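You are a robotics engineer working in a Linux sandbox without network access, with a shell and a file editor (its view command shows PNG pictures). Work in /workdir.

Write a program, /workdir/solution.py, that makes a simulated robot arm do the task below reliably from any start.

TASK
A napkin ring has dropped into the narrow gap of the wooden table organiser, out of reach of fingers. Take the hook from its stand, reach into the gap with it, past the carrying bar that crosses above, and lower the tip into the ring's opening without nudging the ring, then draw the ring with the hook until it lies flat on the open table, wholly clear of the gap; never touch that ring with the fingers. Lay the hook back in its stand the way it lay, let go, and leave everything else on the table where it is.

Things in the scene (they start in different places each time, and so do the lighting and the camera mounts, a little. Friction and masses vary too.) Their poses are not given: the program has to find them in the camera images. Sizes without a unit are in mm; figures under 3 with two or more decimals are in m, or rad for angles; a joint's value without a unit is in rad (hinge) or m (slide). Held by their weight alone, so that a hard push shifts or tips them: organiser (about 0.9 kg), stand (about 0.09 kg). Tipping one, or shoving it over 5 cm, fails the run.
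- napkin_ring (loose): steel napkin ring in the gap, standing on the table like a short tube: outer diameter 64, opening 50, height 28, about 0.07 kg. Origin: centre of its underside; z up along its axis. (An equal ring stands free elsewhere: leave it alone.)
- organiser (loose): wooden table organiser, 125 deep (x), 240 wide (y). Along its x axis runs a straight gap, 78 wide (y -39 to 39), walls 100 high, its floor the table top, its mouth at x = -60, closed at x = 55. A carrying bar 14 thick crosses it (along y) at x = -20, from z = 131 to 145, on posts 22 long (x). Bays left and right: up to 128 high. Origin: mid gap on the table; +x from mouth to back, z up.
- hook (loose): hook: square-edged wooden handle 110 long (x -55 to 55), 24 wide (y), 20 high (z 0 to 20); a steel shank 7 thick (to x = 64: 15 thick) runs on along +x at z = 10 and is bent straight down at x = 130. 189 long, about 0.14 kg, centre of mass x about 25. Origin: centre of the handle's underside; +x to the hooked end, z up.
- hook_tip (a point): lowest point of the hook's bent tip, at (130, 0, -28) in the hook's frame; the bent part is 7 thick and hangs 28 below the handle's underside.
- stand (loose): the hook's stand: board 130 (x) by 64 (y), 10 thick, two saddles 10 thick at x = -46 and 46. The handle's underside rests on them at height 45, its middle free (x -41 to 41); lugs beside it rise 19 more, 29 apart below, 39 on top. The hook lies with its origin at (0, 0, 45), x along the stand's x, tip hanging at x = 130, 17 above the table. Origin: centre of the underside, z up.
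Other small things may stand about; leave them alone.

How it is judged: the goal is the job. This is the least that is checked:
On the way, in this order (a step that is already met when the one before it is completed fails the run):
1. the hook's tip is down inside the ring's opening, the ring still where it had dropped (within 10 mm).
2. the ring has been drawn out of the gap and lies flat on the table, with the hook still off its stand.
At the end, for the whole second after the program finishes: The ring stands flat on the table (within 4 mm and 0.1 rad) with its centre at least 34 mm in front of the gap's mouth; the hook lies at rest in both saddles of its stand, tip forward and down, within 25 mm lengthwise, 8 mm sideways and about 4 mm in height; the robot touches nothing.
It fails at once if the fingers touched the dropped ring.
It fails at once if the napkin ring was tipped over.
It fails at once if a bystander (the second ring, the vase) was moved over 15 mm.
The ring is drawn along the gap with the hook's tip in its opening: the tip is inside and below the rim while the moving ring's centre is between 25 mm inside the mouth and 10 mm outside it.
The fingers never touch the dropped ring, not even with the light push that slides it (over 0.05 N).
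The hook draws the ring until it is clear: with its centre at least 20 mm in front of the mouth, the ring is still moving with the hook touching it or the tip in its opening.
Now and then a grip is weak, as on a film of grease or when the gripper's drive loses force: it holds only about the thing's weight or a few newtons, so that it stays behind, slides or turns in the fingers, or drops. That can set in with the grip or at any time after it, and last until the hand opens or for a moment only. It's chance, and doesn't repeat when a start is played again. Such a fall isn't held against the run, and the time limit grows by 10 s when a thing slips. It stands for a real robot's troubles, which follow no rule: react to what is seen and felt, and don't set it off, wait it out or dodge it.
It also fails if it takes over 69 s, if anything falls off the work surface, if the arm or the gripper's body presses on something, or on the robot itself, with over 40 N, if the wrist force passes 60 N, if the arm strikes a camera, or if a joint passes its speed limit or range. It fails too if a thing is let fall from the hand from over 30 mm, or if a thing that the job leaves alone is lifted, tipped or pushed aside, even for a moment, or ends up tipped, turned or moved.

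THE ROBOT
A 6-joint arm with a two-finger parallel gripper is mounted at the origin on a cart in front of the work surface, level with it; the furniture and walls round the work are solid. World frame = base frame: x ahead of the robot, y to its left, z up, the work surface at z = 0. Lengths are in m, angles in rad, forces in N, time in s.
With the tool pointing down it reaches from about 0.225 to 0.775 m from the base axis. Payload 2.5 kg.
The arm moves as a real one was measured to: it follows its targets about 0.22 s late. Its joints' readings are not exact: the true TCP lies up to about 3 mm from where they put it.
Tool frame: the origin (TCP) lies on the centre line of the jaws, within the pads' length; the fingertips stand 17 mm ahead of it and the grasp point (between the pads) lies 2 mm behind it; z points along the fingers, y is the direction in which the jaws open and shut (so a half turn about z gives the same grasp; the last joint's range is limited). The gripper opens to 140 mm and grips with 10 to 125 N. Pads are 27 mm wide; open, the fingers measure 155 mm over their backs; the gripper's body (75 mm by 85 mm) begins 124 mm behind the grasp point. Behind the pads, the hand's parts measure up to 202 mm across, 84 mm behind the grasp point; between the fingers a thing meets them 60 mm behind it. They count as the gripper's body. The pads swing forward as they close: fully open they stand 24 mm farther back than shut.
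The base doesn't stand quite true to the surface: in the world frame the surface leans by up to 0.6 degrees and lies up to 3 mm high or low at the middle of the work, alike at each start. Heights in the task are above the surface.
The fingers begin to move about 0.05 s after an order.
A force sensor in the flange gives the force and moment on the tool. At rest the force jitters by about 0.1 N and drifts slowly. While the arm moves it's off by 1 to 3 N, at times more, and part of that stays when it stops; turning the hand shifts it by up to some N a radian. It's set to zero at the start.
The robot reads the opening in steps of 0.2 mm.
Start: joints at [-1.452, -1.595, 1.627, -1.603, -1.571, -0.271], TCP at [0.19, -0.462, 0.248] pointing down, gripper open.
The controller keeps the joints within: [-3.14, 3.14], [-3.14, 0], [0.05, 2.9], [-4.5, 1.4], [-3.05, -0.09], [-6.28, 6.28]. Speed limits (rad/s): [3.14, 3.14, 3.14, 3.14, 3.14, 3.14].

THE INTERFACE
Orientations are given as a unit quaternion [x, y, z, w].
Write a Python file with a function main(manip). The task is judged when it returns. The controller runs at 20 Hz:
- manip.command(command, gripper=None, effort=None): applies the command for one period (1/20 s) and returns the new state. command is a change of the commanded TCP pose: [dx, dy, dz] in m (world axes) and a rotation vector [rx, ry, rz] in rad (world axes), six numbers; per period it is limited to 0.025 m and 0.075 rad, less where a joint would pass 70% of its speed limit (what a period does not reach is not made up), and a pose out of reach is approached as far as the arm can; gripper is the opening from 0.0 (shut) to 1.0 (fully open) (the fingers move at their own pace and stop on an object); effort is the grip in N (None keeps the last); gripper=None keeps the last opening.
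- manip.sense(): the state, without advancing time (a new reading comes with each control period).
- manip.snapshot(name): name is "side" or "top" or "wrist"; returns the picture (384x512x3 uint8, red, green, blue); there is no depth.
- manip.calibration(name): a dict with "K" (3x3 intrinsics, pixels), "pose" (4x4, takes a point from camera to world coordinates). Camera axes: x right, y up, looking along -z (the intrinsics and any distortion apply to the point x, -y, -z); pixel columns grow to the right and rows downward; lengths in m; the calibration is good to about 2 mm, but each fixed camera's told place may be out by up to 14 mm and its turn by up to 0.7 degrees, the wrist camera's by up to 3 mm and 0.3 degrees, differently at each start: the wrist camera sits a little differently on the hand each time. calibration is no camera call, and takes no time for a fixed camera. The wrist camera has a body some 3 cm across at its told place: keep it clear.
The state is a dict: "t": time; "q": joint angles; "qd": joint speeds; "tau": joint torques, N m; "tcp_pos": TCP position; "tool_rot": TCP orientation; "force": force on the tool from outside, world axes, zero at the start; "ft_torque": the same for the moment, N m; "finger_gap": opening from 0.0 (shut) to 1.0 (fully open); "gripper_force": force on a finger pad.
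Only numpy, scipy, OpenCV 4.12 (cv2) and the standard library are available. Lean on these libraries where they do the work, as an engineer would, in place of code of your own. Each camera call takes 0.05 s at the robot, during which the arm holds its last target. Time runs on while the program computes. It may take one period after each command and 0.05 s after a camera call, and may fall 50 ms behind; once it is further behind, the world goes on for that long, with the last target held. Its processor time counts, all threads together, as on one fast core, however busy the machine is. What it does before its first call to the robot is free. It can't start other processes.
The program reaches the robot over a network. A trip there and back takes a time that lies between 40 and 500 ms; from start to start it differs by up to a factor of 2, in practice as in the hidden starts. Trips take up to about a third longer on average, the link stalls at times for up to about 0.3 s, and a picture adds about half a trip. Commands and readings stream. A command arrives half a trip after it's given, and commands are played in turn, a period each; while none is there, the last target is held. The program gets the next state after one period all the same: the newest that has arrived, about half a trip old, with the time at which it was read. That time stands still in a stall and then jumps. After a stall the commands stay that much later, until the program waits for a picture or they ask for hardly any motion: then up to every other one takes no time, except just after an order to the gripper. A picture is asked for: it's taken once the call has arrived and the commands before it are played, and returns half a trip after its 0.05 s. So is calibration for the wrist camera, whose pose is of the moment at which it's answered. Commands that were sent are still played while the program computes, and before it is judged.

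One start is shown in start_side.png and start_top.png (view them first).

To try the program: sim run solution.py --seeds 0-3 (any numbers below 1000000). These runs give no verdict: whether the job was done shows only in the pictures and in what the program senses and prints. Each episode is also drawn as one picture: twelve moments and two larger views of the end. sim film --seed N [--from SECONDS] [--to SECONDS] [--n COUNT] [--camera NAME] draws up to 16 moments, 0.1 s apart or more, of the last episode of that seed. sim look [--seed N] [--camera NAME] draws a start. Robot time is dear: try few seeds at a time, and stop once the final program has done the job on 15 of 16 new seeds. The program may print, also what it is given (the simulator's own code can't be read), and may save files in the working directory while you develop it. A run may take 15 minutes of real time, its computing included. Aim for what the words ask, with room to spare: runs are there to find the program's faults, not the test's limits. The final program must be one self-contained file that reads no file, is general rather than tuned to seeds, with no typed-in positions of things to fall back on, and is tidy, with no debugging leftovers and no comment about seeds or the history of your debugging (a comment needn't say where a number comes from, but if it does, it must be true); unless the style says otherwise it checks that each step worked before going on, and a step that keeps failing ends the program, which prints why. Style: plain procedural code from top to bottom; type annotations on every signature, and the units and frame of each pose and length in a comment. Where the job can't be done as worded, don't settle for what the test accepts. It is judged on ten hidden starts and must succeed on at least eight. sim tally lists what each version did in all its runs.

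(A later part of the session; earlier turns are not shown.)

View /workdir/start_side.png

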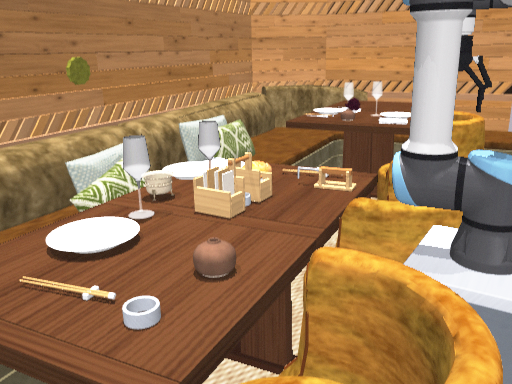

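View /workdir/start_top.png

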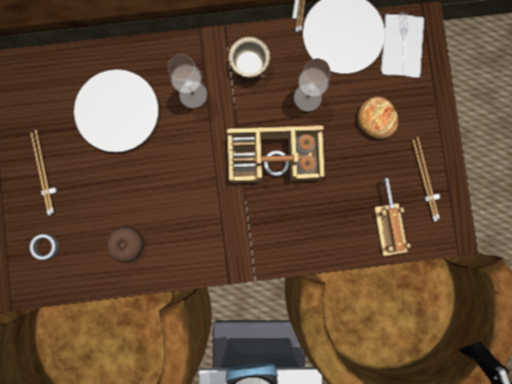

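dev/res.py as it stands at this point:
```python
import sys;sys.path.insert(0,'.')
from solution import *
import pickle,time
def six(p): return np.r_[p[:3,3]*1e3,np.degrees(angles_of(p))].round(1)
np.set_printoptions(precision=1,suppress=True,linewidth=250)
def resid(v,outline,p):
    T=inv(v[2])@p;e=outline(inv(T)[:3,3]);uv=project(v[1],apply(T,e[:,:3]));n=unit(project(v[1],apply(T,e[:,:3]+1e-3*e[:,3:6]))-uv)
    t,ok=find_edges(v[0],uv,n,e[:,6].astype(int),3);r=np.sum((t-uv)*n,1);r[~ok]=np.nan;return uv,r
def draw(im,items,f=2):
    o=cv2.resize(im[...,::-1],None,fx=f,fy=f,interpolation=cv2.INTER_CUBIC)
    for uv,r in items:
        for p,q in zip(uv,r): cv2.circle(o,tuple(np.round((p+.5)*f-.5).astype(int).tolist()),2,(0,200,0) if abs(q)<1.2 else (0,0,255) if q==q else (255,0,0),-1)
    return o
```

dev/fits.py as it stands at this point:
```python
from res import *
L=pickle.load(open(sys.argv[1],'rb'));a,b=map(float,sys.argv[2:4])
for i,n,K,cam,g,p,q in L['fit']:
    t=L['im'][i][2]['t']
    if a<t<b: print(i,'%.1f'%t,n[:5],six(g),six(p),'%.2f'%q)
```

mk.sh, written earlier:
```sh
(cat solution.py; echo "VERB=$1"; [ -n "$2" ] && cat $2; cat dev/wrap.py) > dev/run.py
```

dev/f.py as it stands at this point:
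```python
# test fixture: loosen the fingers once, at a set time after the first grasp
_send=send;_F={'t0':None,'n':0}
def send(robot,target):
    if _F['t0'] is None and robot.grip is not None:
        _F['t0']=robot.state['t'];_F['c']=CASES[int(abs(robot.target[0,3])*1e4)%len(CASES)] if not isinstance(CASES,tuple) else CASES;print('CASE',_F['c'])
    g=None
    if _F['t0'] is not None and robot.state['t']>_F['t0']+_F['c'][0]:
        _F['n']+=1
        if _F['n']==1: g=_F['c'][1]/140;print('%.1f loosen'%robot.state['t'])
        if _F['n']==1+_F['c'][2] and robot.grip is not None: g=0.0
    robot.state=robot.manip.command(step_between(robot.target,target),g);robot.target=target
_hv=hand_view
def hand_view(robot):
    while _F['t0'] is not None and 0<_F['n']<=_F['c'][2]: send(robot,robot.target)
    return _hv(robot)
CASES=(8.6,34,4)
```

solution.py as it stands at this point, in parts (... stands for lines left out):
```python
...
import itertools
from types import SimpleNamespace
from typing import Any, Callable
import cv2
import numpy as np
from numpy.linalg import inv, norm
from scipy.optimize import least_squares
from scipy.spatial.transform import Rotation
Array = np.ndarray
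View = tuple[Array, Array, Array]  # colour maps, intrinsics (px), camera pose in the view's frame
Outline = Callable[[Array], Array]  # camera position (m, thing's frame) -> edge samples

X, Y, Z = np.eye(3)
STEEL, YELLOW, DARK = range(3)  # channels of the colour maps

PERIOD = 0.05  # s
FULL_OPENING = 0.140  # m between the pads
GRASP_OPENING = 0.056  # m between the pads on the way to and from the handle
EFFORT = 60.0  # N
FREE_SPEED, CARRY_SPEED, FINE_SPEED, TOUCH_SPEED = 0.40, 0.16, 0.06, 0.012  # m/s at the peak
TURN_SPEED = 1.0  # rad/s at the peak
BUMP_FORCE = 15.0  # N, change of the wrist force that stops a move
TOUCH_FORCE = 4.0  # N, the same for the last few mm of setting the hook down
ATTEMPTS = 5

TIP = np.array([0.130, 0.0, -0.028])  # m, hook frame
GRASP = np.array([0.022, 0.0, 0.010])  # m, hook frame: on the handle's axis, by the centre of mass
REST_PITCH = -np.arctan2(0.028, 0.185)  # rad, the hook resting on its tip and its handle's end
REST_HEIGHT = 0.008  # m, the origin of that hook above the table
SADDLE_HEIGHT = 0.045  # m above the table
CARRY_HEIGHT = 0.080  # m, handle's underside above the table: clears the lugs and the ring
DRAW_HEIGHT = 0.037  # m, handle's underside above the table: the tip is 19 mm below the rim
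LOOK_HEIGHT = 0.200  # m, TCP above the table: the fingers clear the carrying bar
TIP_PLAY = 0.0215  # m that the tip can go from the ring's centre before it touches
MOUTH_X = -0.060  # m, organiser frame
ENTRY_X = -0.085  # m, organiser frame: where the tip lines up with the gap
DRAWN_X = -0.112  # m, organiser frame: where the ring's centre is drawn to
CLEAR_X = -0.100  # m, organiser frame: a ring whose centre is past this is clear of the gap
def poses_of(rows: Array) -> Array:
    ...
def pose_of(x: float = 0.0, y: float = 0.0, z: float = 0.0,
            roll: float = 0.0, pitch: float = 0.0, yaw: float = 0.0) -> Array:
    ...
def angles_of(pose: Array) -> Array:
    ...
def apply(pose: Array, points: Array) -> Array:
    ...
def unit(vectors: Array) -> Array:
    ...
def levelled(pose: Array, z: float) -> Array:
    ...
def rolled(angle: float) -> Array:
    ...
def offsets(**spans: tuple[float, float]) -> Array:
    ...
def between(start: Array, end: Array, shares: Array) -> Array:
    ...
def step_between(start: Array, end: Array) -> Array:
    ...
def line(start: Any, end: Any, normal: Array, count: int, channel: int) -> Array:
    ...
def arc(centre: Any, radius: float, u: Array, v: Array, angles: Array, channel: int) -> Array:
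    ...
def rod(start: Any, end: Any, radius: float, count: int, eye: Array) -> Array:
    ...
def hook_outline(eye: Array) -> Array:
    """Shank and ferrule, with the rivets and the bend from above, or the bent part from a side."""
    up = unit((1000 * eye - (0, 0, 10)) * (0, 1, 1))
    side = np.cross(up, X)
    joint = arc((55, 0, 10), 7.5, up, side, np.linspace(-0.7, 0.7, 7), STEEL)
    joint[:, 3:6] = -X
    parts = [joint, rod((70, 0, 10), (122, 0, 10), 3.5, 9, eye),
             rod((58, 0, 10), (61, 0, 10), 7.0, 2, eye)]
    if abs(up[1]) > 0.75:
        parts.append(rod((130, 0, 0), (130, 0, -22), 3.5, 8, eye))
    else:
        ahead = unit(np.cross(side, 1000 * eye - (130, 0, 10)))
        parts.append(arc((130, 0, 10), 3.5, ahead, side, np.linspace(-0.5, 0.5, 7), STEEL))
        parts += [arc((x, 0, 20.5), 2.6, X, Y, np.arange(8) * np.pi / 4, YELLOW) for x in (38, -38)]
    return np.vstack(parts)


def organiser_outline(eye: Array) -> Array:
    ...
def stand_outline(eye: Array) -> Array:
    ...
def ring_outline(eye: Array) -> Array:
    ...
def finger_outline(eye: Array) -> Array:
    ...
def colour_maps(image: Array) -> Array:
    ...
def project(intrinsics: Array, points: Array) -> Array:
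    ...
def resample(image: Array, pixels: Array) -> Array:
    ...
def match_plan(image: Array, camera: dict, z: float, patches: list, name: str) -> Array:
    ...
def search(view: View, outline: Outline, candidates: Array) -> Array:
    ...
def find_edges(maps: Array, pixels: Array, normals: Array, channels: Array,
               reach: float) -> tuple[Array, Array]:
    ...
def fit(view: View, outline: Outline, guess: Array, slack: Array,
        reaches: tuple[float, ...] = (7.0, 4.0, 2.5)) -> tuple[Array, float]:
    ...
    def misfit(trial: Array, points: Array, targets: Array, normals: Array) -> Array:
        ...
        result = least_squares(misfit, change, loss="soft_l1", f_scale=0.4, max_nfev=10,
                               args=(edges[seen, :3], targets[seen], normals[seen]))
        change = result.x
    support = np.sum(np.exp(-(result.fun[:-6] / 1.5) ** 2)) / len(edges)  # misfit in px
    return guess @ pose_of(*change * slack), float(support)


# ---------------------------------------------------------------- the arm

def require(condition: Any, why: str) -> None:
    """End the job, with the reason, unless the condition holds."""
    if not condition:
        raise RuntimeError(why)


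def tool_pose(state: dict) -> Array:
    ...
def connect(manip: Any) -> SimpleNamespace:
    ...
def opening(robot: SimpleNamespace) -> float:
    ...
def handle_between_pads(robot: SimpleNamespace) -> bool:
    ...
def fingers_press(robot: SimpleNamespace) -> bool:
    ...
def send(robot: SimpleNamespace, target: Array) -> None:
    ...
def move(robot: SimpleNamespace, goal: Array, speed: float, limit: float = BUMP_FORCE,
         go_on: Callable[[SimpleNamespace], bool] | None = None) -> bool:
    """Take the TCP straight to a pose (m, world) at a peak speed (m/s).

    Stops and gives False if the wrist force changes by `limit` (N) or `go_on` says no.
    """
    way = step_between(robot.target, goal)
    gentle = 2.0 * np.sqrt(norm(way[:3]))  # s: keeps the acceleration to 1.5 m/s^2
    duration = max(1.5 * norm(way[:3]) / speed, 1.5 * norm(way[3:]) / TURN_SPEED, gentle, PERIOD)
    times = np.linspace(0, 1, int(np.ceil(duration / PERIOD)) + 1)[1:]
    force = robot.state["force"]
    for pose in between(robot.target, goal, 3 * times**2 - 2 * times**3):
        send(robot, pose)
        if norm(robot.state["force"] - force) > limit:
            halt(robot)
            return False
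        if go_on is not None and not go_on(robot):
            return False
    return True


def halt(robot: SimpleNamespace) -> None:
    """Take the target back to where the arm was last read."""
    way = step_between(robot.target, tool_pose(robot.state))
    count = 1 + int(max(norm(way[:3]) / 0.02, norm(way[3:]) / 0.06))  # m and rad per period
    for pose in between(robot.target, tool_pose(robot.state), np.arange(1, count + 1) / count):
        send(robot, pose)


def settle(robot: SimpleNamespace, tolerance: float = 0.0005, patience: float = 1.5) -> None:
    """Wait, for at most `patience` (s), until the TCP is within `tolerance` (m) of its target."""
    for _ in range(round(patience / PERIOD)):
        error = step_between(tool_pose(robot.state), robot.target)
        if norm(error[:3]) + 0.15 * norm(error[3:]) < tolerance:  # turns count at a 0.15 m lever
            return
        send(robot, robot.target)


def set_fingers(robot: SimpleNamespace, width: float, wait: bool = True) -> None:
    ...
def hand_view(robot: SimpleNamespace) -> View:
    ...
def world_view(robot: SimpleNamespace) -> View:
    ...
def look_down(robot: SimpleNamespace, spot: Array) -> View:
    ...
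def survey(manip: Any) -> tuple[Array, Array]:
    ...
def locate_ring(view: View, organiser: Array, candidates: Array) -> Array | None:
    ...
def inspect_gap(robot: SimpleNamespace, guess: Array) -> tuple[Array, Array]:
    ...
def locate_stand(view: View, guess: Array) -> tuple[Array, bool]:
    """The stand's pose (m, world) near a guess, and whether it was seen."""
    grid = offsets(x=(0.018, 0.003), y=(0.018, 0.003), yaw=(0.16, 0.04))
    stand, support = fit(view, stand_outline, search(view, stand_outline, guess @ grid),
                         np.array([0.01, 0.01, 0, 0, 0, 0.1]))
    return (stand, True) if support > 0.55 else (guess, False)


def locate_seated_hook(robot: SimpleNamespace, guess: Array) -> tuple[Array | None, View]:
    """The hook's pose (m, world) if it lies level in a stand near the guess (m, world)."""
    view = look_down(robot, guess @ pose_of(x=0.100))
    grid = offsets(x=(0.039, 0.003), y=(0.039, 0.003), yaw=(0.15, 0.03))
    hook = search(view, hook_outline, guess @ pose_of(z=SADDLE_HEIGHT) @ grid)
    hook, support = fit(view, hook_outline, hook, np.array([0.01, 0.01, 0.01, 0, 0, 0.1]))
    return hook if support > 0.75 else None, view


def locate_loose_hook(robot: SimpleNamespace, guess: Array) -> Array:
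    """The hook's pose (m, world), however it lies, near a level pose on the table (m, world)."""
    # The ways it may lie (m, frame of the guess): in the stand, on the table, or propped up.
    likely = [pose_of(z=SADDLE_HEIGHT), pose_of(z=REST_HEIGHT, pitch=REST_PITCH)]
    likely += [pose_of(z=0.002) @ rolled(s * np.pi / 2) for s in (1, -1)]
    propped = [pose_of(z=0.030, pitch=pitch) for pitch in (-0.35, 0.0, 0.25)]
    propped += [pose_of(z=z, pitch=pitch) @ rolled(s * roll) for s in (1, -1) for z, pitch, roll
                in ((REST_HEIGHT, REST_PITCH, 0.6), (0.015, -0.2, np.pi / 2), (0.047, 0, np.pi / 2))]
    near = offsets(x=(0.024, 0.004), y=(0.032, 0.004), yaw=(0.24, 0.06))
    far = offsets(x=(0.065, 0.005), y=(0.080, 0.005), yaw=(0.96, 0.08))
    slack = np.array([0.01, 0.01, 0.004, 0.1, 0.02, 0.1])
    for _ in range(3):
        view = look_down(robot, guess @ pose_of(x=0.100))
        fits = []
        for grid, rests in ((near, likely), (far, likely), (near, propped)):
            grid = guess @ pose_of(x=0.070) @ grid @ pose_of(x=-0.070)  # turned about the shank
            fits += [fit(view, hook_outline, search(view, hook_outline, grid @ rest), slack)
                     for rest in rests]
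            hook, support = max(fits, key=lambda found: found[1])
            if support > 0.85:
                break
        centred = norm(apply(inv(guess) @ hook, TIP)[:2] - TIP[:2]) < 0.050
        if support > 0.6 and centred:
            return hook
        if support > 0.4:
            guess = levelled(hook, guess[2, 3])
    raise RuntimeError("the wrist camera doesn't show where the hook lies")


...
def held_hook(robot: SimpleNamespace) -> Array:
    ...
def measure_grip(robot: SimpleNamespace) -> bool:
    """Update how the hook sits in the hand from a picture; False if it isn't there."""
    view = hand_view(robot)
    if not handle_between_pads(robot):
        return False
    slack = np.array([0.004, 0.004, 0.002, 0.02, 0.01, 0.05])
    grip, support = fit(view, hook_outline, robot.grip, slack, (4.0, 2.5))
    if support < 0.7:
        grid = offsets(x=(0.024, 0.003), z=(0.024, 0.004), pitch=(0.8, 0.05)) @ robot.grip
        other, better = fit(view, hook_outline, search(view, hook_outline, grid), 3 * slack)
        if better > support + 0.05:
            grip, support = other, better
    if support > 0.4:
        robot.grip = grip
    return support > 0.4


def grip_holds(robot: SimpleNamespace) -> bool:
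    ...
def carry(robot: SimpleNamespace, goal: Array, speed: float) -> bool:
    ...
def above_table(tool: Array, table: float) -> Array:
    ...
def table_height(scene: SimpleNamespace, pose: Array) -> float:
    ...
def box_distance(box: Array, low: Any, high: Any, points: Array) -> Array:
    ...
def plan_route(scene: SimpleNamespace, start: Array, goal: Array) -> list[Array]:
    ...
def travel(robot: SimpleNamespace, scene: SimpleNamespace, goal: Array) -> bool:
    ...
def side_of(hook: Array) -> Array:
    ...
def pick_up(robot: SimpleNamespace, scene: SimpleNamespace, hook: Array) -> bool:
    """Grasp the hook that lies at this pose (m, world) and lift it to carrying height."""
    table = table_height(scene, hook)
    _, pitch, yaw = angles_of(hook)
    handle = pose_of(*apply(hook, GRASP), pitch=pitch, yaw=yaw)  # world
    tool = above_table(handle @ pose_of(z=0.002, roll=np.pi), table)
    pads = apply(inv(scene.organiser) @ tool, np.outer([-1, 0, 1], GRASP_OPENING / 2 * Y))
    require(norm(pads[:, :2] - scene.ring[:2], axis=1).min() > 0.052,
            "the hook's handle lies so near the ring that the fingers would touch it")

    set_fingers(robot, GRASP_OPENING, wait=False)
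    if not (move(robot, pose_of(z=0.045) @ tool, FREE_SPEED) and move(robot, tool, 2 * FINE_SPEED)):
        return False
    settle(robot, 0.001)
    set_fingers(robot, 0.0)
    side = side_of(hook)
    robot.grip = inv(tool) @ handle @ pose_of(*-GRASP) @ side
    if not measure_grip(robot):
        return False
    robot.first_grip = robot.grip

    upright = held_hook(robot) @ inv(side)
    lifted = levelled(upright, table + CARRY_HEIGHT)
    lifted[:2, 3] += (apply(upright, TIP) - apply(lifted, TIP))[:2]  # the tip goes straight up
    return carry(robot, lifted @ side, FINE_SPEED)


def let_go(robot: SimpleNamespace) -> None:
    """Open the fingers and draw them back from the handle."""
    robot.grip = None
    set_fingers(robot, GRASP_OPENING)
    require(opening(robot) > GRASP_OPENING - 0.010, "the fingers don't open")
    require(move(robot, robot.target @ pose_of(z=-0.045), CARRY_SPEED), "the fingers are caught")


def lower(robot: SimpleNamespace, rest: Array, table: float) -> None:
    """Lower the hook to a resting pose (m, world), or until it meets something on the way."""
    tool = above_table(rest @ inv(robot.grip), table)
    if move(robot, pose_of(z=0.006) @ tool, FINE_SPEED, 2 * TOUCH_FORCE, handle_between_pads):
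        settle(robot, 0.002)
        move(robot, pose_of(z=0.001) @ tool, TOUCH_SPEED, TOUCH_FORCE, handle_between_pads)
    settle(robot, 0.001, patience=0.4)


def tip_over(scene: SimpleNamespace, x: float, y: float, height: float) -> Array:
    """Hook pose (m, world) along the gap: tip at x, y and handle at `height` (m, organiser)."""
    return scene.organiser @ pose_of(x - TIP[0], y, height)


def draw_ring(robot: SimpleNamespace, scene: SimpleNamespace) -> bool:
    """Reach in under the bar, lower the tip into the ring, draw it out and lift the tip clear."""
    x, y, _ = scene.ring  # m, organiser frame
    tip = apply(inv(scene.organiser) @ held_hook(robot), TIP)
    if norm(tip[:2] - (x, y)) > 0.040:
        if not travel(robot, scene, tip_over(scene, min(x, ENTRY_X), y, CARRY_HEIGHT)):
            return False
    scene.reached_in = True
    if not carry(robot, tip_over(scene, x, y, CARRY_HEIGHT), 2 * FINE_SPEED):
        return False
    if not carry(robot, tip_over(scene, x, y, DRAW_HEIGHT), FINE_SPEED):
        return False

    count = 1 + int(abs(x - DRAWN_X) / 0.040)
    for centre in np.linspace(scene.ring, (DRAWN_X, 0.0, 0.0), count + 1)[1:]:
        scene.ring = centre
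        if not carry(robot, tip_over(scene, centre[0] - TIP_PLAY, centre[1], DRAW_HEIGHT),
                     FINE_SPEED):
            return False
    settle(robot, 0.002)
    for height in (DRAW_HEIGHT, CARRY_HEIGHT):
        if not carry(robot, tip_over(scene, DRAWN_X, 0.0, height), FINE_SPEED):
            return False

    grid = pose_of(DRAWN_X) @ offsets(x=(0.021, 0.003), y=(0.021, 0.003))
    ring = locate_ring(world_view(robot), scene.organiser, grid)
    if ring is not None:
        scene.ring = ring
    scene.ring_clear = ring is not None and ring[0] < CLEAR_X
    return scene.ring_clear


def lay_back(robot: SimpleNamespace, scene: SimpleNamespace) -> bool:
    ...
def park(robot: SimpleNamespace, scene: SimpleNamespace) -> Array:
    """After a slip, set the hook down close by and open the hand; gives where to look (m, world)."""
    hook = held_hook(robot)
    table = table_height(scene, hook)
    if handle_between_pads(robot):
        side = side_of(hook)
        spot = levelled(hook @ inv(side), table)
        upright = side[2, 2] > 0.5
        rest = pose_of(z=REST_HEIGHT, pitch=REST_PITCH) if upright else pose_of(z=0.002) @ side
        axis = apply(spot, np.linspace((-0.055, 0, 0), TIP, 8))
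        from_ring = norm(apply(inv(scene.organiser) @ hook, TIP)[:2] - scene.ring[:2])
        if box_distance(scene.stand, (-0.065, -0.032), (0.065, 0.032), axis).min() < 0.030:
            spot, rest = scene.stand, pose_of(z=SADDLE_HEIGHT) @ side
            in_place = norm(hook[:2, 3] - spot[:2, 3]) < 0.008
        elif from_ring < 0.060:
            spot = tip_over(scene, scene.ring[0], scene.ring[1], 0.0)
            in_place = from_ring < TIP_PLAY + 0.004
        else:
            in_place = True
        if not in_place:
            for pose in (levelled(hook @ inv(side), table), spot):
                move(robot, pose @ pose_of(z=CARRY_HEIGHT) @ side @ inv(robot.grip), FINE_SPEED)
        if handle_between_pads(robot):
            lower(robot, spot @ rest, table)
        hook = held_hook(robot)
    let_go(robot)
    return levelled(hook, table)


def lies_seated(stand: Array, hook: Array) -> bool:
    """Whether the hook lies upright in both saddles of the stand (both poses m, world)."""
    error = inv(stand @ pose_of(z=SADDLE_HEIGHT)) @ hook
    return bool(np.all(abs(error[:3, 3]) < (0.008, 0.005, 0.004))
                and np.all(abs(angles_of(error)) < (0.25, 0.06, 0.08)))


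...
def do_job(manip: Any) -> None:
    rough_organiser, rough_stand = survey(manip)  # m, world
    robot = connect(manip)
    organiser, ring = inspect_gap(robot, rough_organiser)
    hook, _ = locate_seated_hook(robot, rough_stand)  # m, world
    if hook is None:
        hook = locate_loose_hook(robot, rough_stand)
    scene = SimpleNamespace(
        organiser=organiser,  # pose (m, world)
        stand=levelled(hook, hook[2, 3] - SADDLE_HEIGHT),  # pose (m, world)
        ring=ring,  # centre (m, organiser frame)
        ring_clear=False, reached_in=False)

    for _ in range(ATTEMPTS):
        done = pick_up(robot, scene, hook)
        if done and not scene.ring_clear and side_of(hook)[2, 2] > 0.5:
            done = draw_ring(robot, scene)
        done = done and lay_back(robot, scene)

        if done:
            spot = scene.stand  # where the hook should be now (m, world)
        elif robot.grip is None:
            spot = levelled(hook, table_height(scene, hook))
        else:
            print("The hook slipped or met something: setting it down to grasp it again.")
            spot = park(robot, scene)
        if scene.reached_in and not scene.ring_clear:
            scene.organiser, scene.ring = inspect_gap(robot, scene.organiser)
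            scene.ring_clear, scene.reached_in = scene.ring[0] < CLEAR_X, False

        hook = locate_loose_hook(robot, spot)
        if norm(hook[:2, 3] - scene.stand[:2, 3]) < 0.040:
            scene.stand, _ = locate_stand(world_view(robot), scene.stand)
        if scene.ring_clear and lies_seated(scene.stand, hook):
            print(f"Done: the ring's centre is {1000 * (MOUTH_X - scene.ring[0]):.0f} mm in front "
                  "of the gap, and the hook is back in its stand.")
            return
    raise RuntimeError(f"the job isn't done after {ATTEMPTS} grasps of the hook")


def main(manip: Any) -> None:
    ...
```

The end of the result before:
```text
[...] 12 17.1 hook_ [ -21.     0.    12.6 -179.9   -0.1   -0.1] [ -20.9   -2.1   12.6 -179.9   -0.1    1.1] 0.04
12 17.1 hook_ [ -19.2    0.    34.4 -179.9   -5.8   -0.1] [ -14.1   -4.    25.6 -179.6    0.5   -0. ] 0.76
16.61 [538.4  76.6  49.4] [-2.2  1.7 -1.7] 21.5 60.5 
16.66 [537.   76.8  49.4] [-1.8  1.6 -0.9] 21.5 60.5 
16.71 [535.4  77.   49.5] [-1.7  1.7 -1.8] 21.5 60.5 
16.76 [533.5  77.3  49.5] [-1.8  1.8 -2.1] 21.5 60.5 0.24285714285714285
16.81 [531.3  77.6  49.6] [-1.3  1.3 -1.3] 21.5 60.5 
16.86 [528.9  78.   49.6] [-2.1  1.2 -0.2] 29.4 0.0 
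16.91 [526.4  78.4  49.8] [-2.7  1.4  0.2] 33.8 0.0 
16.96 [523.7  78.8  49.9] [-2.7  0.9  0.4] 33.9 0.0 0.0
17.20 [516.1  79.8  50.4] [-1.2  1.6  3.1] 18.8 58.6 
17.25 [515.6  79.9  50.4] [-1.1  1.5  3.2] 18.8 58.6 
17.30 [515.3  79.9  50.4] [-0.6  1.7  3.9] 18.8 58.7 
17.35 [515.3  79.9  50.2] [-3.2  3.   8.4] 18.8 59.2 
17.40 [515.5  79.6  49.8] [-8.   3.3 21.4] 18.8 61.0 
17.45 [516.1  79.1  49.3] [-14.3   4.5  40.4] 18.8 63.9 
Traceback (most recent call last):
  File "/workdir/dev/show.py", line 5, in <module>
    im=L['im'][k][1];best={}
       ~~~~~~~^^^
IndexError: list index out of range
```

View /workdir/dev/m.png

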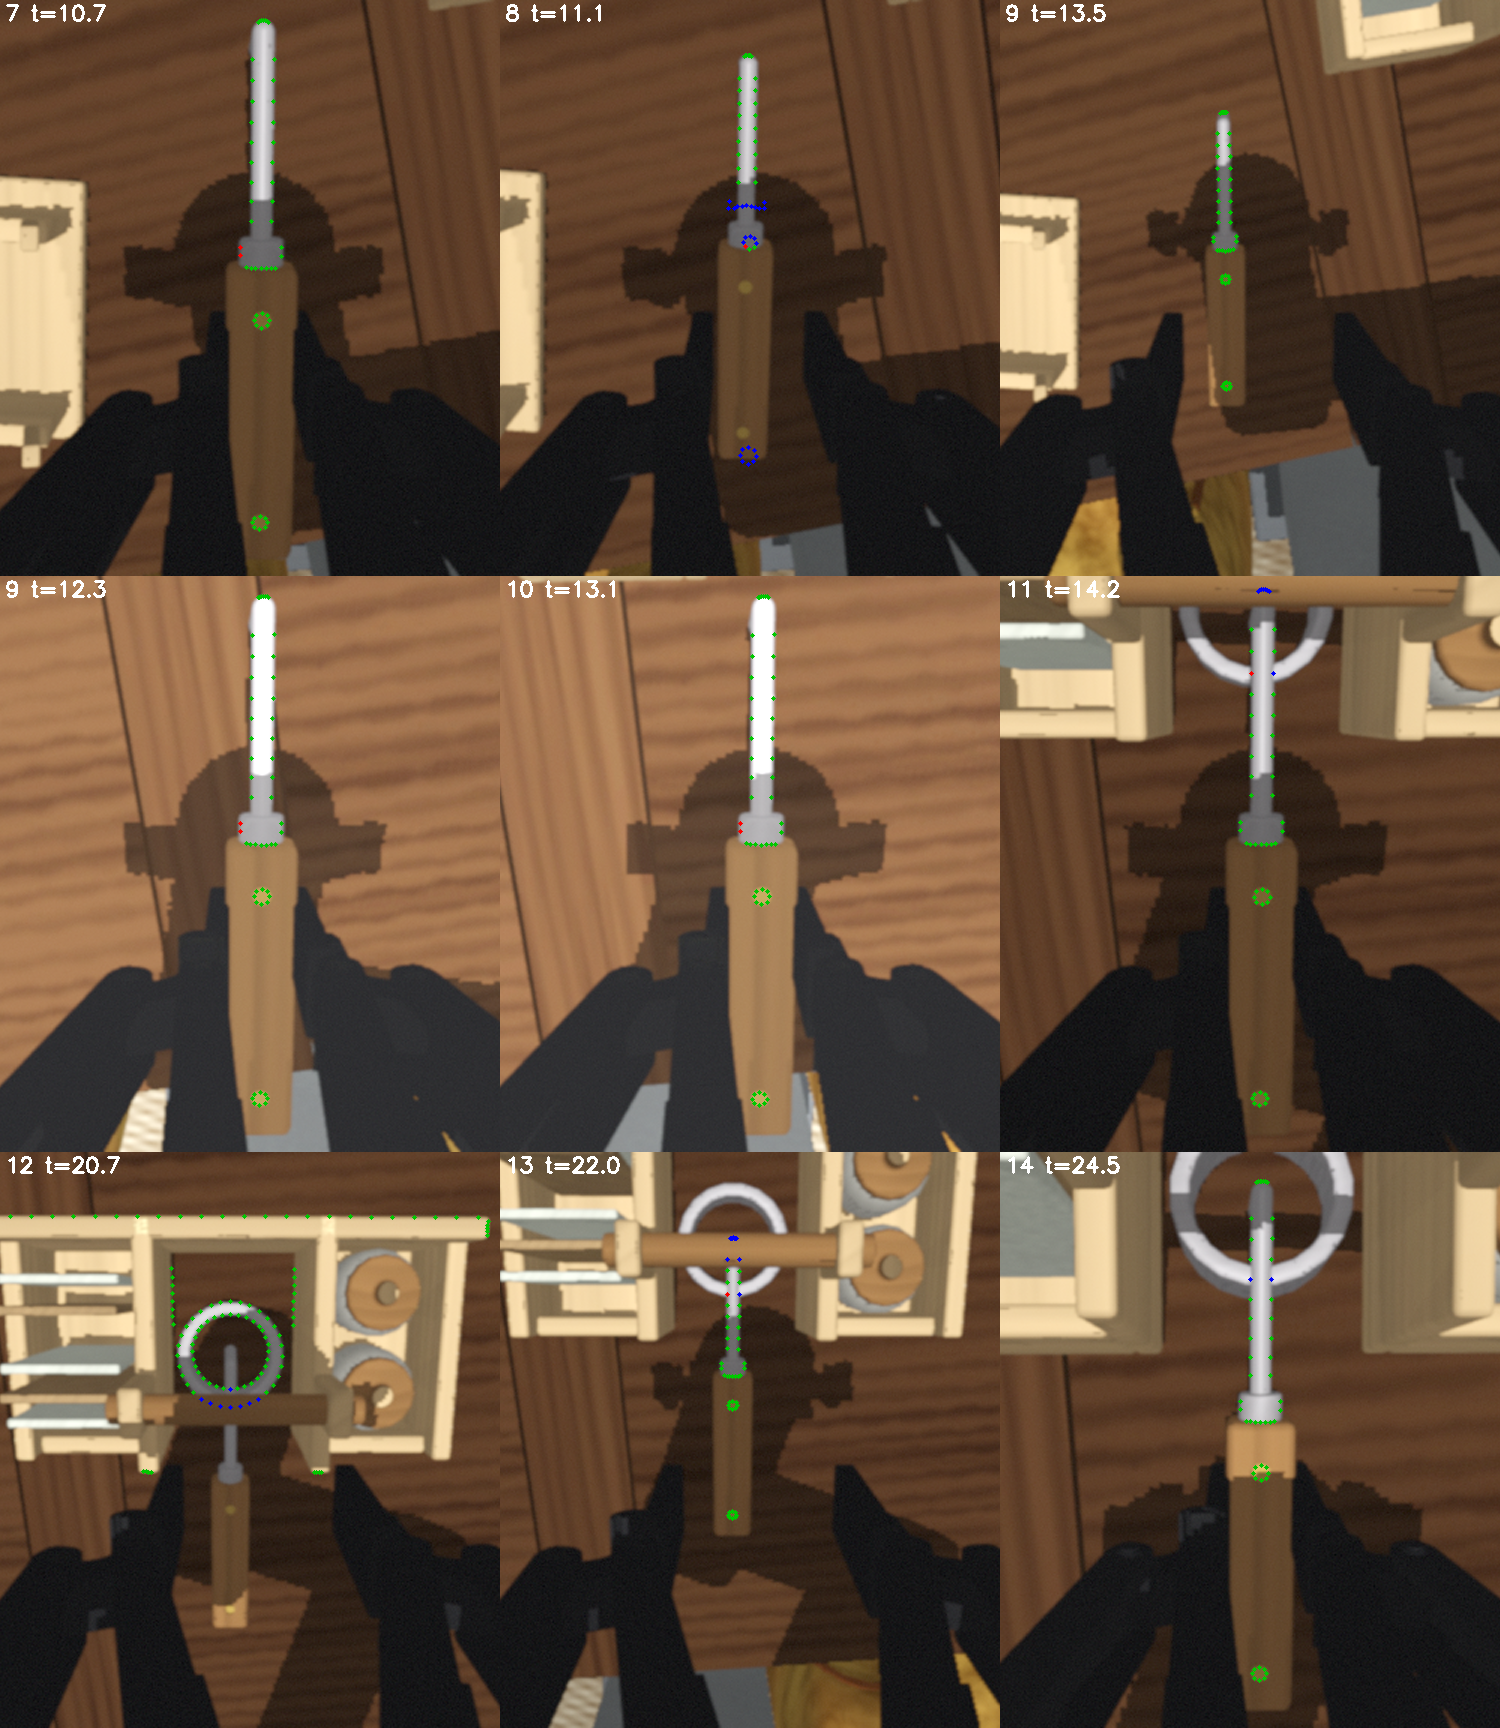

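```bash
cd /workdir; head -8 dev/ed1.py > dev/edh.py; sed -i '8d' dev/edh.py; tail -2 dev/edh.py; cat dev/edh.py - > dev/ed2.py <<'E'
rep('''        ahead = unit(np.cross(side, 1000 * eye - (130, 0, 10)))
        parts.append(arc((130, 0, 10), 3.5, ahead,''','''        end = (130, 0, 10) if eye[0] < TIP[0] else (130, 0, -24.5)  # the bend, or the tip past it
        ahead = unit(np.cross(side, 1000 * eye - end))
        parts.append(arc(end, 3.5, ahead,''')
rep("0.40, 0.16, 0.06, 0.012  # m/s at the peak","0.35, 0.14, 0.05, 0.012  # m/s\nACCELERATION = 0.7  # m/s^2\nLEVER = 0.12  # m from the TCP at which a turn of the hand counts as a distance")
rep("TURN_SPEED = 1.0  # rad/s at the peak","TURN_SPEED = 0.8  # rad/s")
rep("EFFORT = 60.0  # N","EFFORT = 60.0  # N, grip for carrying\nLIGHT_EFFORT = 12.0  # N, grip for setting down: the hook yields rather than being pressed")
rep("at a peak speed (m/s)","at a speed (m/s)")
swap("    gentle = 2.0","        send(robot, pose)\n        if norm",'''    length = max(norm(way[:3]), LEVER * norm(way[3:]))  # m
    cruise = max(length / speed, norm(way[3:]) / TURN_SPEED, np.sqrt(length / ACCELERATION), PERIOD)
    ramp = length / cruise / ACCELERATION  # s
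    steps = np.convolve(*(np.ones(1 + int(span / PERIOD)) for span in (cruise, ramp)))
    force = robot.state["force"]
    for pose in between(robot.target, goal, np.cumsum(steps) / steps.sum()):
''')
rep("0.15 * norm(error[3:]) < tolerance:  # turns count at a 0.15 m lever","LEVER * norm(error[3:]) < tolerance:")
rep("    if support < 0.7:\n        grid = offsets(x=(0.024, 0.003), z","    if support < 0.85:\n        grid = offsets(x=(0.024, 0.003), z")
rep('''        other, better = fit(view, hook_outline, search(view, hook_outline, grid), 3 * slack)
''','''        other, better = fit(view, hook_outline, search(view, hook_outline, grid),
                            slack * (3, 1, 10, 1, 15, 1))
''')
swap("    if move(robot, pose_of(z=0.006) @ tool","def tip_over",'''    hover = pose_of(z=0.012) @ tool
    if robot.target[2, 3] > hover[2, 3] + 0.006:
        if not move(robot, hover, FINE_SPEED, 2 * TOUCH_FORCE, handle_between_pads):
            return
        settle(robot, 0.003)
    robot.state = robot.manip.command(np.zeros(6), 0.0, LIGHT_EFFORT)
    move(robot, pose_of(z=0.001) @ tool, TOUCH_SPEED, TOUCH_FORCE, handle_between_pads)
    settle(robot, 0.001, patience=0.4)


''')
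rep('''    hook = held_hook(robot)
    table = table_height(scene, hook)
    if handle_between_pads(robot):
''','''    settle(robot, 0.001, patience=0.5)
    measure_grip(robot)
    if not handle_between_pads(robot):
        robot.grip = robot.first_grip
    hook = held_hook(robot)
    table = table_height(scene, hook)
    if handle_between_pads(robot):
''')
rep('''    robot.grip = inv(tool) @ handle @ pose_of(*-GRASP) @ side
''','''    robot.grip = robot.first_grip = inv(tool) @ handle @ pose_of(*-GRASP) @ side
''')
open('solution.py','w').write(s)
E
python3 dev/ed2.py
cat > dev/t4.py <<'E'
from res import *
for f,k,sl in (('15645223',9,[0.01, 0.01, 0.004, 0.1, 0.02, 0.1]),('15645223',10,[.012,.004,.02,.02,.15,.05]),('15672390',12,[.012,.004,.02,.02,.15,.05]),('15456883',13,[0.01, 0.01, 0.004, 0.1, 0.02, 0.1])):
  L=pickle.load(open(f'dev/log_{f}.pk','rb'))
  for i,n,K,cam,g,p,q in L['fit']:
    if i==k:
        v=(colour_maps(L['im'][k][1]),K,cam);p2,q2=fit(v,hook_outline,g,np.array(sl));print(f,k,six(g),six(p2),'%.2f'%q2)
E
python3 dev/t4.py
```

```text
def swap(start,end,new):
    global s
15645223 9 [478.7 165.2  48.9   0.    0.   -5.8] [477.4 165.4  36.4   0.2   0.1  -5.1] 0.81
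15645223 9 [478.7 165.2  11.9  -0.   -8.6  -5.8] [477.2 165.8  12.    0.4  -8.2  -5.2] 0.97
15645223 9 [470.9 171.8  15.9  90.    0.   -2.4] [479.3 175.1  42.5  90.9  -6.   -5.1] 0.64
15645223 9 [470.  151.9  15.9 -90.    0.   -2.4] [477.6 155.2  42.  -88.   -6.1  -5.1] 0.64
15645223 10 [ -22.   -0.   12. -180.    0.    0.] [ -27.6    0.2   22.9 -180.    -3.2   -0.2] 0.92
15672390 12 [ -21.     0.    12.6 -179.9   -0.1   -0.1] [ -23.1   -3.8   15.8 -179.9    1.6    2.5] 0.14
15672390 12 [ -19.2    0.    34.4 -179.9   -5.8   -0.1] [ -14.1   -3.9   25.6 -179.8    0.5   -0.1] 0.76
15456883 13 [556.4 -35.8  10.1  -0.   -8.6   3.4] [555.8 -35.3  11.7   0.9  -8.8   3.1] 0.75
15456883 13 [552.4 -36.   29.1   0.    0.    3.4] [553.5 -35.4  26.7   1.    0.2   3.1] 0.61
15456883 13 [556.4 -35.8  47.1   0.    0.    3.4] [554.  -35.4  30.6   1.    0.3   3.1] 0.61
15456883 13 [551.8 -26.   14.1  90.    0.    3.4] [554.6 -25.6  40.9  90.3  -4.2   3.2] 0.55
15456883 13 [556.2 -21.6  52.1  90.    0.   -0.1] [559.9 -24.5  68.1  87.7  -8.3   2.5] 0.56
15456883 13 [552.9 -46.   14.1 -90.    0.    3.4] [555.7 -45.6  40.5 -88.9  -4.2   3.2] 0.55
15456883 13 [557.9 -49.9  52.1 -90.    0.    6.8] [560.1 -45.4  81.6 -92.3  -1.    3.2] 0.56
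```

```bash
cd /workdir; head -8 dev/ed1.py > dev/edh.py; (cat dev/edh.py; python3 - <<'E'
t=open('dev/ed2.py').read()
i=t.index('swap("    gentle');print(t[i:t.index('rep("0.15 * norm')])
i=t.index('swap("    if move(robot, pose_of(z=0.006)');print(t[i:t.index("rep('''    hook = held_hook")])
print("open('solution.py','w').write(s)")
E
) > dev/ed3.py; python3 dev/ed3.py; sed -n '/^def move/,/^def halt/p;/^def lower/,/^def tip_over/p' solution.py
sed -i 's/while _F\[.t0.\] is not None and 0<_F\[.n.\]<=_F\[.c.\]\[2\]:/while _F["t0"] is not None and 0<_F["n"]<=_F["c"][2]+4:/' dev/fault.py
cat > dev/ft.sh <<'E'
(cat dev/fault.py; echo "CASES=$2") > dev/f.py; sh dev/mk.sh ${3:-0} dev/f.py; sim run dev/run.py --seeds $1
E
sh dev/ft.sh 7 "(8.6,34,4)"; sh dev/ft.sh 5 "(2.3,24.4,6)"
```

```text
def move(robot: SimpleNamespace, goal: Array, speed: float, limit: float = BUMP_FORCE,
         go_on: Callable[[SimpleNamespace], bool] | None = None) -> bool:
    """Take the TCP straight to a pose (m, world) at a speed (m/s).

    Stops and gives False if the wrist force changes by `limit` (N) or `go_on` says no.
    """
    way = step_between(robot.target, goal)
    length = max(norm(way[:3]), LEVER * norm(way[3:]))  # m
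    cruise = max(length / speed, norm(way[3:]) / TURN_SPEED, np.sqrt(length / ACCELERATION), PERIOD)
    ramp = length / cruise / ACCELERATION  # s
    steps = np.convolve(*(np.ones(1 + int(span / PERIOD)) for span in (cruise, ramp)))
    force = robot.state["force"]
    for pose in between(robot.target, goal, np.cumsum(steps) / steps.sum()):
        send(robot, pose)
        if norm(robot.state["force"] - force) > limit:
            halt(robot)
            return False
        if go_on is not None and not go_on(robot):
            return False
    return True


def halt(robot: SimpleNamespace) -> None:
def lower(robot: SimpleNamespace, rest: Array, table: float) -> None:
    """Lower the hook to a resting pose (m, world), or until it meets something on the way."""
    tool = above_table(rest @ inv(robot.grip), table)
    hover = pose_of(z=0.012) @ tool
    if robot.target[2, 3] > hover[2, 3] + 0.006:
        if not move(robot, hover, FINE_SPEED, 2 * TOUCH_FORCE, handle_between_pads):
            return
        settle(robot, 0.003)
    robot.state = robot.manip.command(np.zeros(6), 0.0, LIGHT_EFFORT)
    move(robot, pose_of(z=0.001) @ tool, TOUCH_SPEED, TOUCH_FORCE, handle_between_pads)
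    settle(robot, 0.001, patience=0.4)


def tip_over(scene: SimpleNamespace, x: float, y: float, height: float) -> Array:
seed 7: ran (42.47 s, 1.02 s of it while the program computed)
  peaks (forces smoothed over 0.04 s; joint_speed as a share of its limit): {'wrist_N': 8.27, 'joint_speed': 0.31}
  printed:
      0.8 connect [  75.2   -9.  -204.9  167.    -0.    89.9]
      4.0 inspect_gap [709.5  49.7   0.7   0.    0.   -8.7] [-4.7  1.   0. ]
    CASE (8.6, 34, 4)
      9.4 pick_up True
    17.1 loosen
     17.2 move False [-2.2  1.6  0.4] gap 29.4 F 0 [ -21.     0.    12.6 -179.9   -0.1   -0.1]
     17.8 grip_holds False [-1.   1.7  3. ] gap 19.1 F 59 [ -15.8    0.1   39.1 -179.6    8.2   -0.4]
     17.8 draw_ring False
    The hook slipped or met something: setting it down to grasp it again.
     18.7 move False [-0.3  1.3  7.5] gap 19.1 F 59 [ -15.8   -0.    39.1 -179.3    8.2   -0.3]
     19.6 park [479.9  85.2   2.9   0.    0.   -8.6]
     22.0 inspect_gap [709.6  49.6   0.5   0.    0.   -8.8] [-85.5  -2.1   0. ]
     23.8 locate_loose_hook [476.7  86.1  11.3   0.2  -8.1  -8.7]
     27.9 pick_up True
     32.9 draw_ring True
     36.3 locate_stand [513.4 317.3   5.2   0.    0.    9.6] True
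     39.3 lay_back True
     41.0 locate_loose_hook [512.6 316.6  50.2  -0.3  -0.1   9.4]
     41.1 locate_stand [512.9 316.8   5.2   0.    0.    9.7] True
     41.1 lies_seated True [-0.3 -0.1 45.  -0.3 -0.1 -0.3] stand [512.9 316.8   5.2   0.    0.    9.7]
    Done: the ring's centre is 51 mm in front of the gap, and the hook is back in its stand.
    dev/log_15811526.pk
seed 7 drawn, picture: /workdir/pics/film_13_7.png
1 run
seed 5: ran (40.63 s, 0.64 s of it while the program computed)
  peaks (forces smoothed over 0.04 s; joint_speed as a share of its limit): {'wrist_N': 5.67, 'joint_speed': 0.29}
  printed:
      0.6 connect [  72.9  -10.5 -206.9  167.    -0.    89.9]
      3.8 inspect_gap [715.4  38.8   0.9   0.    0.   -7. ] [-10.6   1.5   0. ]
    CASE (2.3, 24.4, 6)
      9.5 pick_up True
    10.9 loosen
     11.1 move False [-1.5 -2.8  0.1] gap 24.2 F 0 [-21.7   0.1  12.7 179.6   0.    0. ]
     11.6 grip_holds False [-2.  -2.9  0.1] gap 0.0 F 0 [-21.7   0.1  12.7 179.6   0.    0. ]
     11.6 draw_ring False
    The hook slipped or met something: setting it down to grasp it again.
     12.7 park [ 481.3 -176.6    1.3    0.     0.   -10.2]
     14.1 locate_loose_hook [ 479.2 -197.     9.4    0.5   -8.   -10.8]
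     18.2 pick_up True
     29.4 draw_ring True
     34.4 locate_stand [ 470.4 -325.3    1.6    0.     0.   -12.9] True
     37.4 lay_back True
     39.1 locate_loose_hook [ 470.1 -325.5   47.1   -0.8   -0.3  -12.7]
     39.3 locate_stand [ 470.2 -325.2    1.6    0.     0.   -12.6] True
     39.3 lies_seated True [-0.1 -0.4 45.5 -0.8 -0.3 -0.1] stand [ 470.2 -325.2    1.6    0.     0.   -12.6]
    Done: the ring's centre is 50 mm in front of the gap, and the hook is back in its stand.
    dev/log_15864168.pk
seed 5 drawn, picture: /workdir/pics/film_14_5.png
1 run
```

```bash
cd /workdir; cat dev/edh.py - > dev/ed4.py <<'E'
rep("GRASP_OPENING = 0.056  # m between the pads on the way to and from the handle","GRASP_OPENING = 0.044  # m between the pads on the way to the handle\nRELEASE_OPENING = 0.056  # m between the pads on the way from it")
rep('''    set_fingers(robot, GRASP_OPENING)
    require(opening(robot) > GRASP_OPENING - 0.010''','''    set_fingers(robot, RELEASE_OPENING)
    require(opening(robot) > RELEASE_OPENING - 0.010''')
rep('''    if not (move(robot, pose_of(z=0.045) @ tool, FREE_SPEED) and move(robot, tool, 2 * FINE_SPEED)):
        return False
''','''    if not move(robot, pose_of(z=0.045) @ tool, FREE_SPEED):
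        return False
    settle(robot, 0.005)
    if not move(robot, tool, FINE_SPEED, 2 * TOUCH_FORCE):
        return False
''')
rep("    scene.reached_in = True\n","")
rep("ring_clear=False, reached_in=False)","ring_clear=False)")
rep('''        if scene.reached_in and not scene.ring_clear:
            scene.organiser, scene.ring = inspect_gap(robot, scene.organiser)
            scene.ring_clear, scene.reached_in = scene.ring[0] < CLEAR_X, False
''','''        if not done and tip_to_ring(scene, spot) < 0.100:  # the ring may have been moved
            scene.organiser, scene.ring = inspect_gap(robot, scene.organiser)
            scene.ring_clear = scene.ring[0] < CLEAR_X
''')
rep('''def draw_ring(''','''def tip_to_ring(scene: SimpleNamespace, hook: Array) -> float:
    """Distance in plan (m) from the ring's centre to the tip of a hook at this pose (m, world)."""
    return float(norm(apply(inv(scene.organiser) @ hook, TIP)[:2] - scene.ring[:2]))


def draw_ring(''')
rep('''    tip = apply(inv(scene.organiser) @ held_hook(robot), TIP)
    if norm(tip[:2] - (x, y)) > 0.040:''','''    if tip_to_ring(scene, held_hook(robot)) > 0.040:''')
rep("from_ring = norm(apply(inv(scene.organiser) @ hook, TIP)[:2] - scene.ring[:2])","from_ring = tip_to_ring(scene, hook)")
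rep("(0.008, 0.005, 0.004)","(0.012, 0.005, 0.004)")
swap("def locate_seated_hook","def locate_loose_hook",'''def locate_seated_hook(robot: SimpleNamespace, guess: Array) -> Array:
    """The pose (m, world) of the hook as it lies level in a stand near the guess (m, world)."""
    grid = offsets(x=(0.039, 0.003), y=(0.039, 0.003), yaw=(0.15, 0.03))
    for _ in range(3):
        view = look_down(robot, guess @ pose_of(x=0.100))
        hook = search(view, hook_outline, guess @ pose_of(z=SADDLE_HEIGHT) @ grid)
        hook, support = fit(view, hook_outline, hook, np.array([0.01, 0.01, 0.01, 0, 0, 0.1]))
        if support > 0.75:
            return hook
        guess = levelled(hook, guess[2, 3])
    raise RuntimeError("the wrist camera doesn't show the hook on its stand")


''')
rep('''    hook, _ = locate_seated_hook(robot, rough_stand)  # m, world
    if hook is None:
        hook = locate_loose_hook(robot, rough_stand)
''','''    hook = locate_seated_hook(robot, rough_stand)  # m, world
''')
open('solution.py','w').write(s)
E
python3 dev/ed4.py
cat > dev/side.py <<'E'
# test fixture: once, in transit, leave the hook on its side on the table
_carry=carry;_S=[0]
def carry(robot,goal,speed):
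    _S[0]+=1
    if _S[0]==2:
        h=between(held_hook(robot),goal,np.array([0.6]))[0];_carry(robot,h,speed)
        t=robot.target.copy()
        move(robot,pose_of(z=-0.03)@h@rolled(SGN*0.6)@inv(robot.grip),0.1);settle(robot);set_fingers(robot,0.06);move(robot,t,0.2);set_fingers(robot,0.0);print('left on side',robot.state['t']);return False
    return _carry(robot,goal,speed)
E
(cat dev/side.py; echo SGN=1) > dev/f.py; sh dev/mk.sh 0 dev/f.py; sim run dev/run.py --seeds 8
```

```text
seed 8: ran (52.15 s, 1.52 s of it while the program computed)
  peaks (forces smoothed over 0.04 s; joint_speed as a share of its limit): {'wrist_N': 10.98, 'joint_speed': 0.25}
  printed:
      0.7 connect [  75.7   -8.9 -204.9  167.    -0.    89.9]
      4.0 inspect_gap [700.5  59.9   0.4   0.    0.   10.3] [-8.4  0.9  0. ]
     10.1 pick_up True
    left on side 15.7083
     15.7 draw_ring False
    The hook slipped or met something: setting it down to grasp it again.
     16.9 park [ 501.  -116.6    1.1    0.     0.     4.9]
     18.7 locate_loose_hook [497.7 -93.6  15.5 -90.1  -0.7  14.7]
     23.5 grip_holds False [ 9.8  1.1 -1.4] gap 17.2 F 60 [-20.8   9.7   1.1  90.2  -3.6   0.1]
     23.5 pick_up False
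    The hook slipped or met something: setting it down to grasp it again.
     26.1 move False [8.  2.7 9.4] gap 17.2 F 61 [-19.4   9.3 -11.6  90.1  -9.2   0.3]
     26.9 park [497.8 -92.8   1.    0.    0.   14.4]
     29.0 locate_loose_hook [504.5 -94.4  69.  -88.   16.9  15.4]
     31.9 pick_up False
    The hook slipped or met something: setting it down to grasp it again.
     32.9 park [504.6 -94.4   1.    0.    0.   15.4]
     34.9 locate_loose_hook [500.  -93.5  12.9 -91.2  -2.9  14.4]
     39.6 grip_holds False [ 8.8  0.7 -1.5] gap 18.3 F 36 [-21.4   9.7   0.9  90.3  -5.4   0.2]
     39.6 pick_up False
    The hook slipped or met something: setting it down to grasp it again.
     42.2 move False [7.6 2.4 7.4] gap 18.3 F 37 [-19.4   9.2 -14.2  90.3 -11.7   0.4]
     43.0 park [500.4 -92.4   1.    0.    0.   14. ]
     45.0 locate_loose_hook [508.2 -94.   73.2 -88.2  17.8  15.3]
     47.8 pick_up False
    The hook slipped or met something: setting it down to grasp it again.
     48.8 park [508.3 -93.9   1.    0.    0.   15.3]
     50.8 locate_loose_hook [503.4 -93.6  18.7 -90.    0.5  14.7]
    Stopped: the job isn't done after 5 grasps of the hook.
    dev/log_15954062.pk
seed 8 drawn, picture: /workdir/pics/film_15_8.png
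1 run
```

```bash
cd /workdir; python3 dev/fits.py dev/log_15954062.pk 17 30
```

```text
10 18.2 hook_ [498.8 -68.   46.1   0.    0.   -8.9] [500.1 -57.3  39.9  23.   -1.  -11. ] 0.33
10 18.2 hook_ [498.  -80.5   9.1   0.   -8.6   1.4] [498.8 -81.2   6.4  -0.2  -7.2   0.5] 0.26
10 18.2 hook_ [ 504.5 -119.    13.1   90.    -0.    15.2] [ 504.1 -119.1   16.5   90.5   -2.8   15.1] 0.35
10 18.2 hook_ [ 505.2 -114.6   13.1  -90.     0.    18.6] [ 503.5 -114.9   14.   -88.8   -0.4   18.1] 0.20
10 18.2 hook_ [499.4 -87.8  46.1   0.    0.   14. ] [500.1 -87.6  42.9   1.5   0.2  15. ] 0.53
10 18.2 hook_ [499.  -82.8   9.1   0.   -8.6  14. ] [496.2 -81.1 -13.   -5.5  -8.3  13.1] 0.68
10 18.2 hook_ [491.6 -73.5  13.1  90.    0.   14. ] [495.8 -75.3  26.9  90.3  -6.   14.3] 0.64
10 18.2 hook_ [496.4 -92.9  13.1 -90.    0.   14. ] [497.7 -93.6  15.5 -90.1  -0.7  14.7] 0.97
11 21.8 hook_ [-22.1  10.    6.4  90.    0.    0. ] [-21.1   9.8   5.2  90.1  -1.7   0.1] 0.90
12 23.5 hook_ [-21.1   9.8   5.2  90.1  -1.7   0.1] [-20.8   9.7   1.1  90.2  -3.6   0.1] 0.93
13 23.9 hook_ [-20.8   9.7   1.1  90.2  -3.6   0.1] [-19.4   9.3 -11.6  90.1  -9.2   0.3] 0.96
14 28.9 hook_ [499.6 -84.1  46.    0.    0.   14.4] [502.3 -84.3  50.6  -0.2   0.2  14.8] 0.58
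14 28.9 hook_ [499.6 -84.1   9.    0.   -8.6  14.4] [498.8 -84.3  10.2  -0.3  -2.9  14.8] 0.65
14 28.9 hook_ [493.3 -75.4  13.   90.    0.   14.4] [500.2 -74.   41.1  90.7  -9.3  14.7] 0.62
14 28.9 hook_ [500.  -98.6  13.  -90.    0.   17.9] [504.5 -94.4  69.  -88.   16.9  15.4] 0.97
```

```bash
cd /workdir; cat dev/edh.py - > dev/ed5.py <<'E'
rep('''        parts.append(rod((130, 0, 0), (130, 0, -22), 3.5, 8, eye))
''','''        top = 11 * np.sign(up[1])
        parts += [rod((130, 0, 0), (130, 0, -22), 3.5, 8, eye),
                  line((-55, top, 4), (-55, top, 16), -X, 7, YELLOW)]
''')
rep('"""Shank and ferrule, with the rivets and the bend from above, or the bent part from a side."""','"""Shank and ferrule; from above also the rivets, from a side the bent part and the rear end."""')
rep('''# ---------------------------------------------------------------- the arm
''','''def fit_hook(view: View, guess: Array, slack: Array,
             reaches: tuple[float, ...] = (7.0, 4.0, 2.5)) -> tuple[Array, float]:
    """`fit` for the hook (m, view's frame), with the slack given as for one that is upright."""
    if abs(guess[2, 2]) < 0.7:
        slack = slack[[0, 2, 1, 3, 5, 4]]
    return fit(view, hook_outline, guess, slack, reaches)


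# ---------------------------------------------------------------- the arm
''')
rep("fit(view, hook_outline, hook, np","fit_hook(view, hook, np")
rep("[fit(view, hook_outline, search(view, hook_outline, grid @ rest), slack)\n                     for rest in rests]","[fit_hook(view, search(view, hook_outline, grid @ rest), slack)\n                     for rest in rests]")
rep("fit(view, hook_outline, robot.grip, slack","fit_hook(view, robot.grip, slack")
rep('''fit(view, hook_outline, search(view, hook_outline, grid),
                            slack *''','''fit_hook(view, search(view, hook_outline, grid),
                                 slack *''')
open('solution.py','w').write(s)
E
python3 dev/ed5.py; cat > dev/t4.py <<'E'
from res import *
L=pickle.load(open(f'dev/log_15954062.pk','rb'));out=[]
for i,n,K,cam,g,p,q in L['fit']:
    if i in(10,11,12,13,14) and q>.85:
        v=(colour_maps(L['im'][i][1]),K,cam)
        for sl in ([[0.01, 0.01, 0.004, 0.1, 0.02, 0.1]] if i in(10,14) else [[0.004, 0.004, 0.002, 0.02, 0.01, 0.05],[.012,.004,.02,.02,.15,.05]]):
            p2,q2=fit_hook(v,g,np.array(sl));print(i,six(g),six(p2),'%.2f'%q2,resid(v,hook_outline,p2)[1][-7:])
        out.append(draw(L['im'][i][1],[resid(v,hook_outline,p2)],1.5)[:,250:570])
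cv2.imwrite('dev/m.png',np.hstack(out))
E
python3 dev/t4.py
```

View /workdir/dev/m.png

```text
10 [496.4 -92.9  13.1 -90.    0.   14. ] [497.8 -93.9  16.1 -89.7  -0.2  14.9] 0.84 [nan nan nan nan nan nan nan]
11 [-22.1  10.    6.4  90.    0.    0. ] [-21.3   9.9   9.1  89.9   0.3   0. ] 0.89 [-0.   0.1  0.   0.  -0.1 -0.1  nan]
11 [-22.1  10.    6.4  90.    0.    0. ] [-21.3   9.9   9.1  90.    0.4   0.1] 0.89 [-0.   0.1  0.   0.1 -0.1 -0.   nan]
12 [-21.1   9.8   5.2  90.1  -1.7   0.1] [-21.3   9.9   9.   90.    0.4   0. ] 0.85 [ 0.2 -0.1 -0.4 -1.1  nan  nan  nan]
12 [-21.1   9.8   5.2  90.1  -1.7   0.1] [-21.3   9.9   9.1  90.    0.4   0.1] 0.85 [ 0.3 -0.  -0.3 -1.1  nan  nan  nan]
13 [-20.8   9.7   1.1  90.2  -3.6   0.1] [-20.8   9.7   0.8  90.2  -3.8   0.1] 0.80 [nan nan nan nan nan nan nan]
13 [-20.8   9.7   1.1  90.2  -3.6   0.1] [-17.6   8.8 -23.5  89.6 -13.8   0.5] 0.84 [nan nan nan nan nan nan nan]
14 [500.  -98.6  13.  -90.    0.   17.9] [499.8 -93.8  12.2 -90.3  -2.7  14.7] 0.92 [-0.   0.   0.  -0.1  0.  -0.2  0. ]
```

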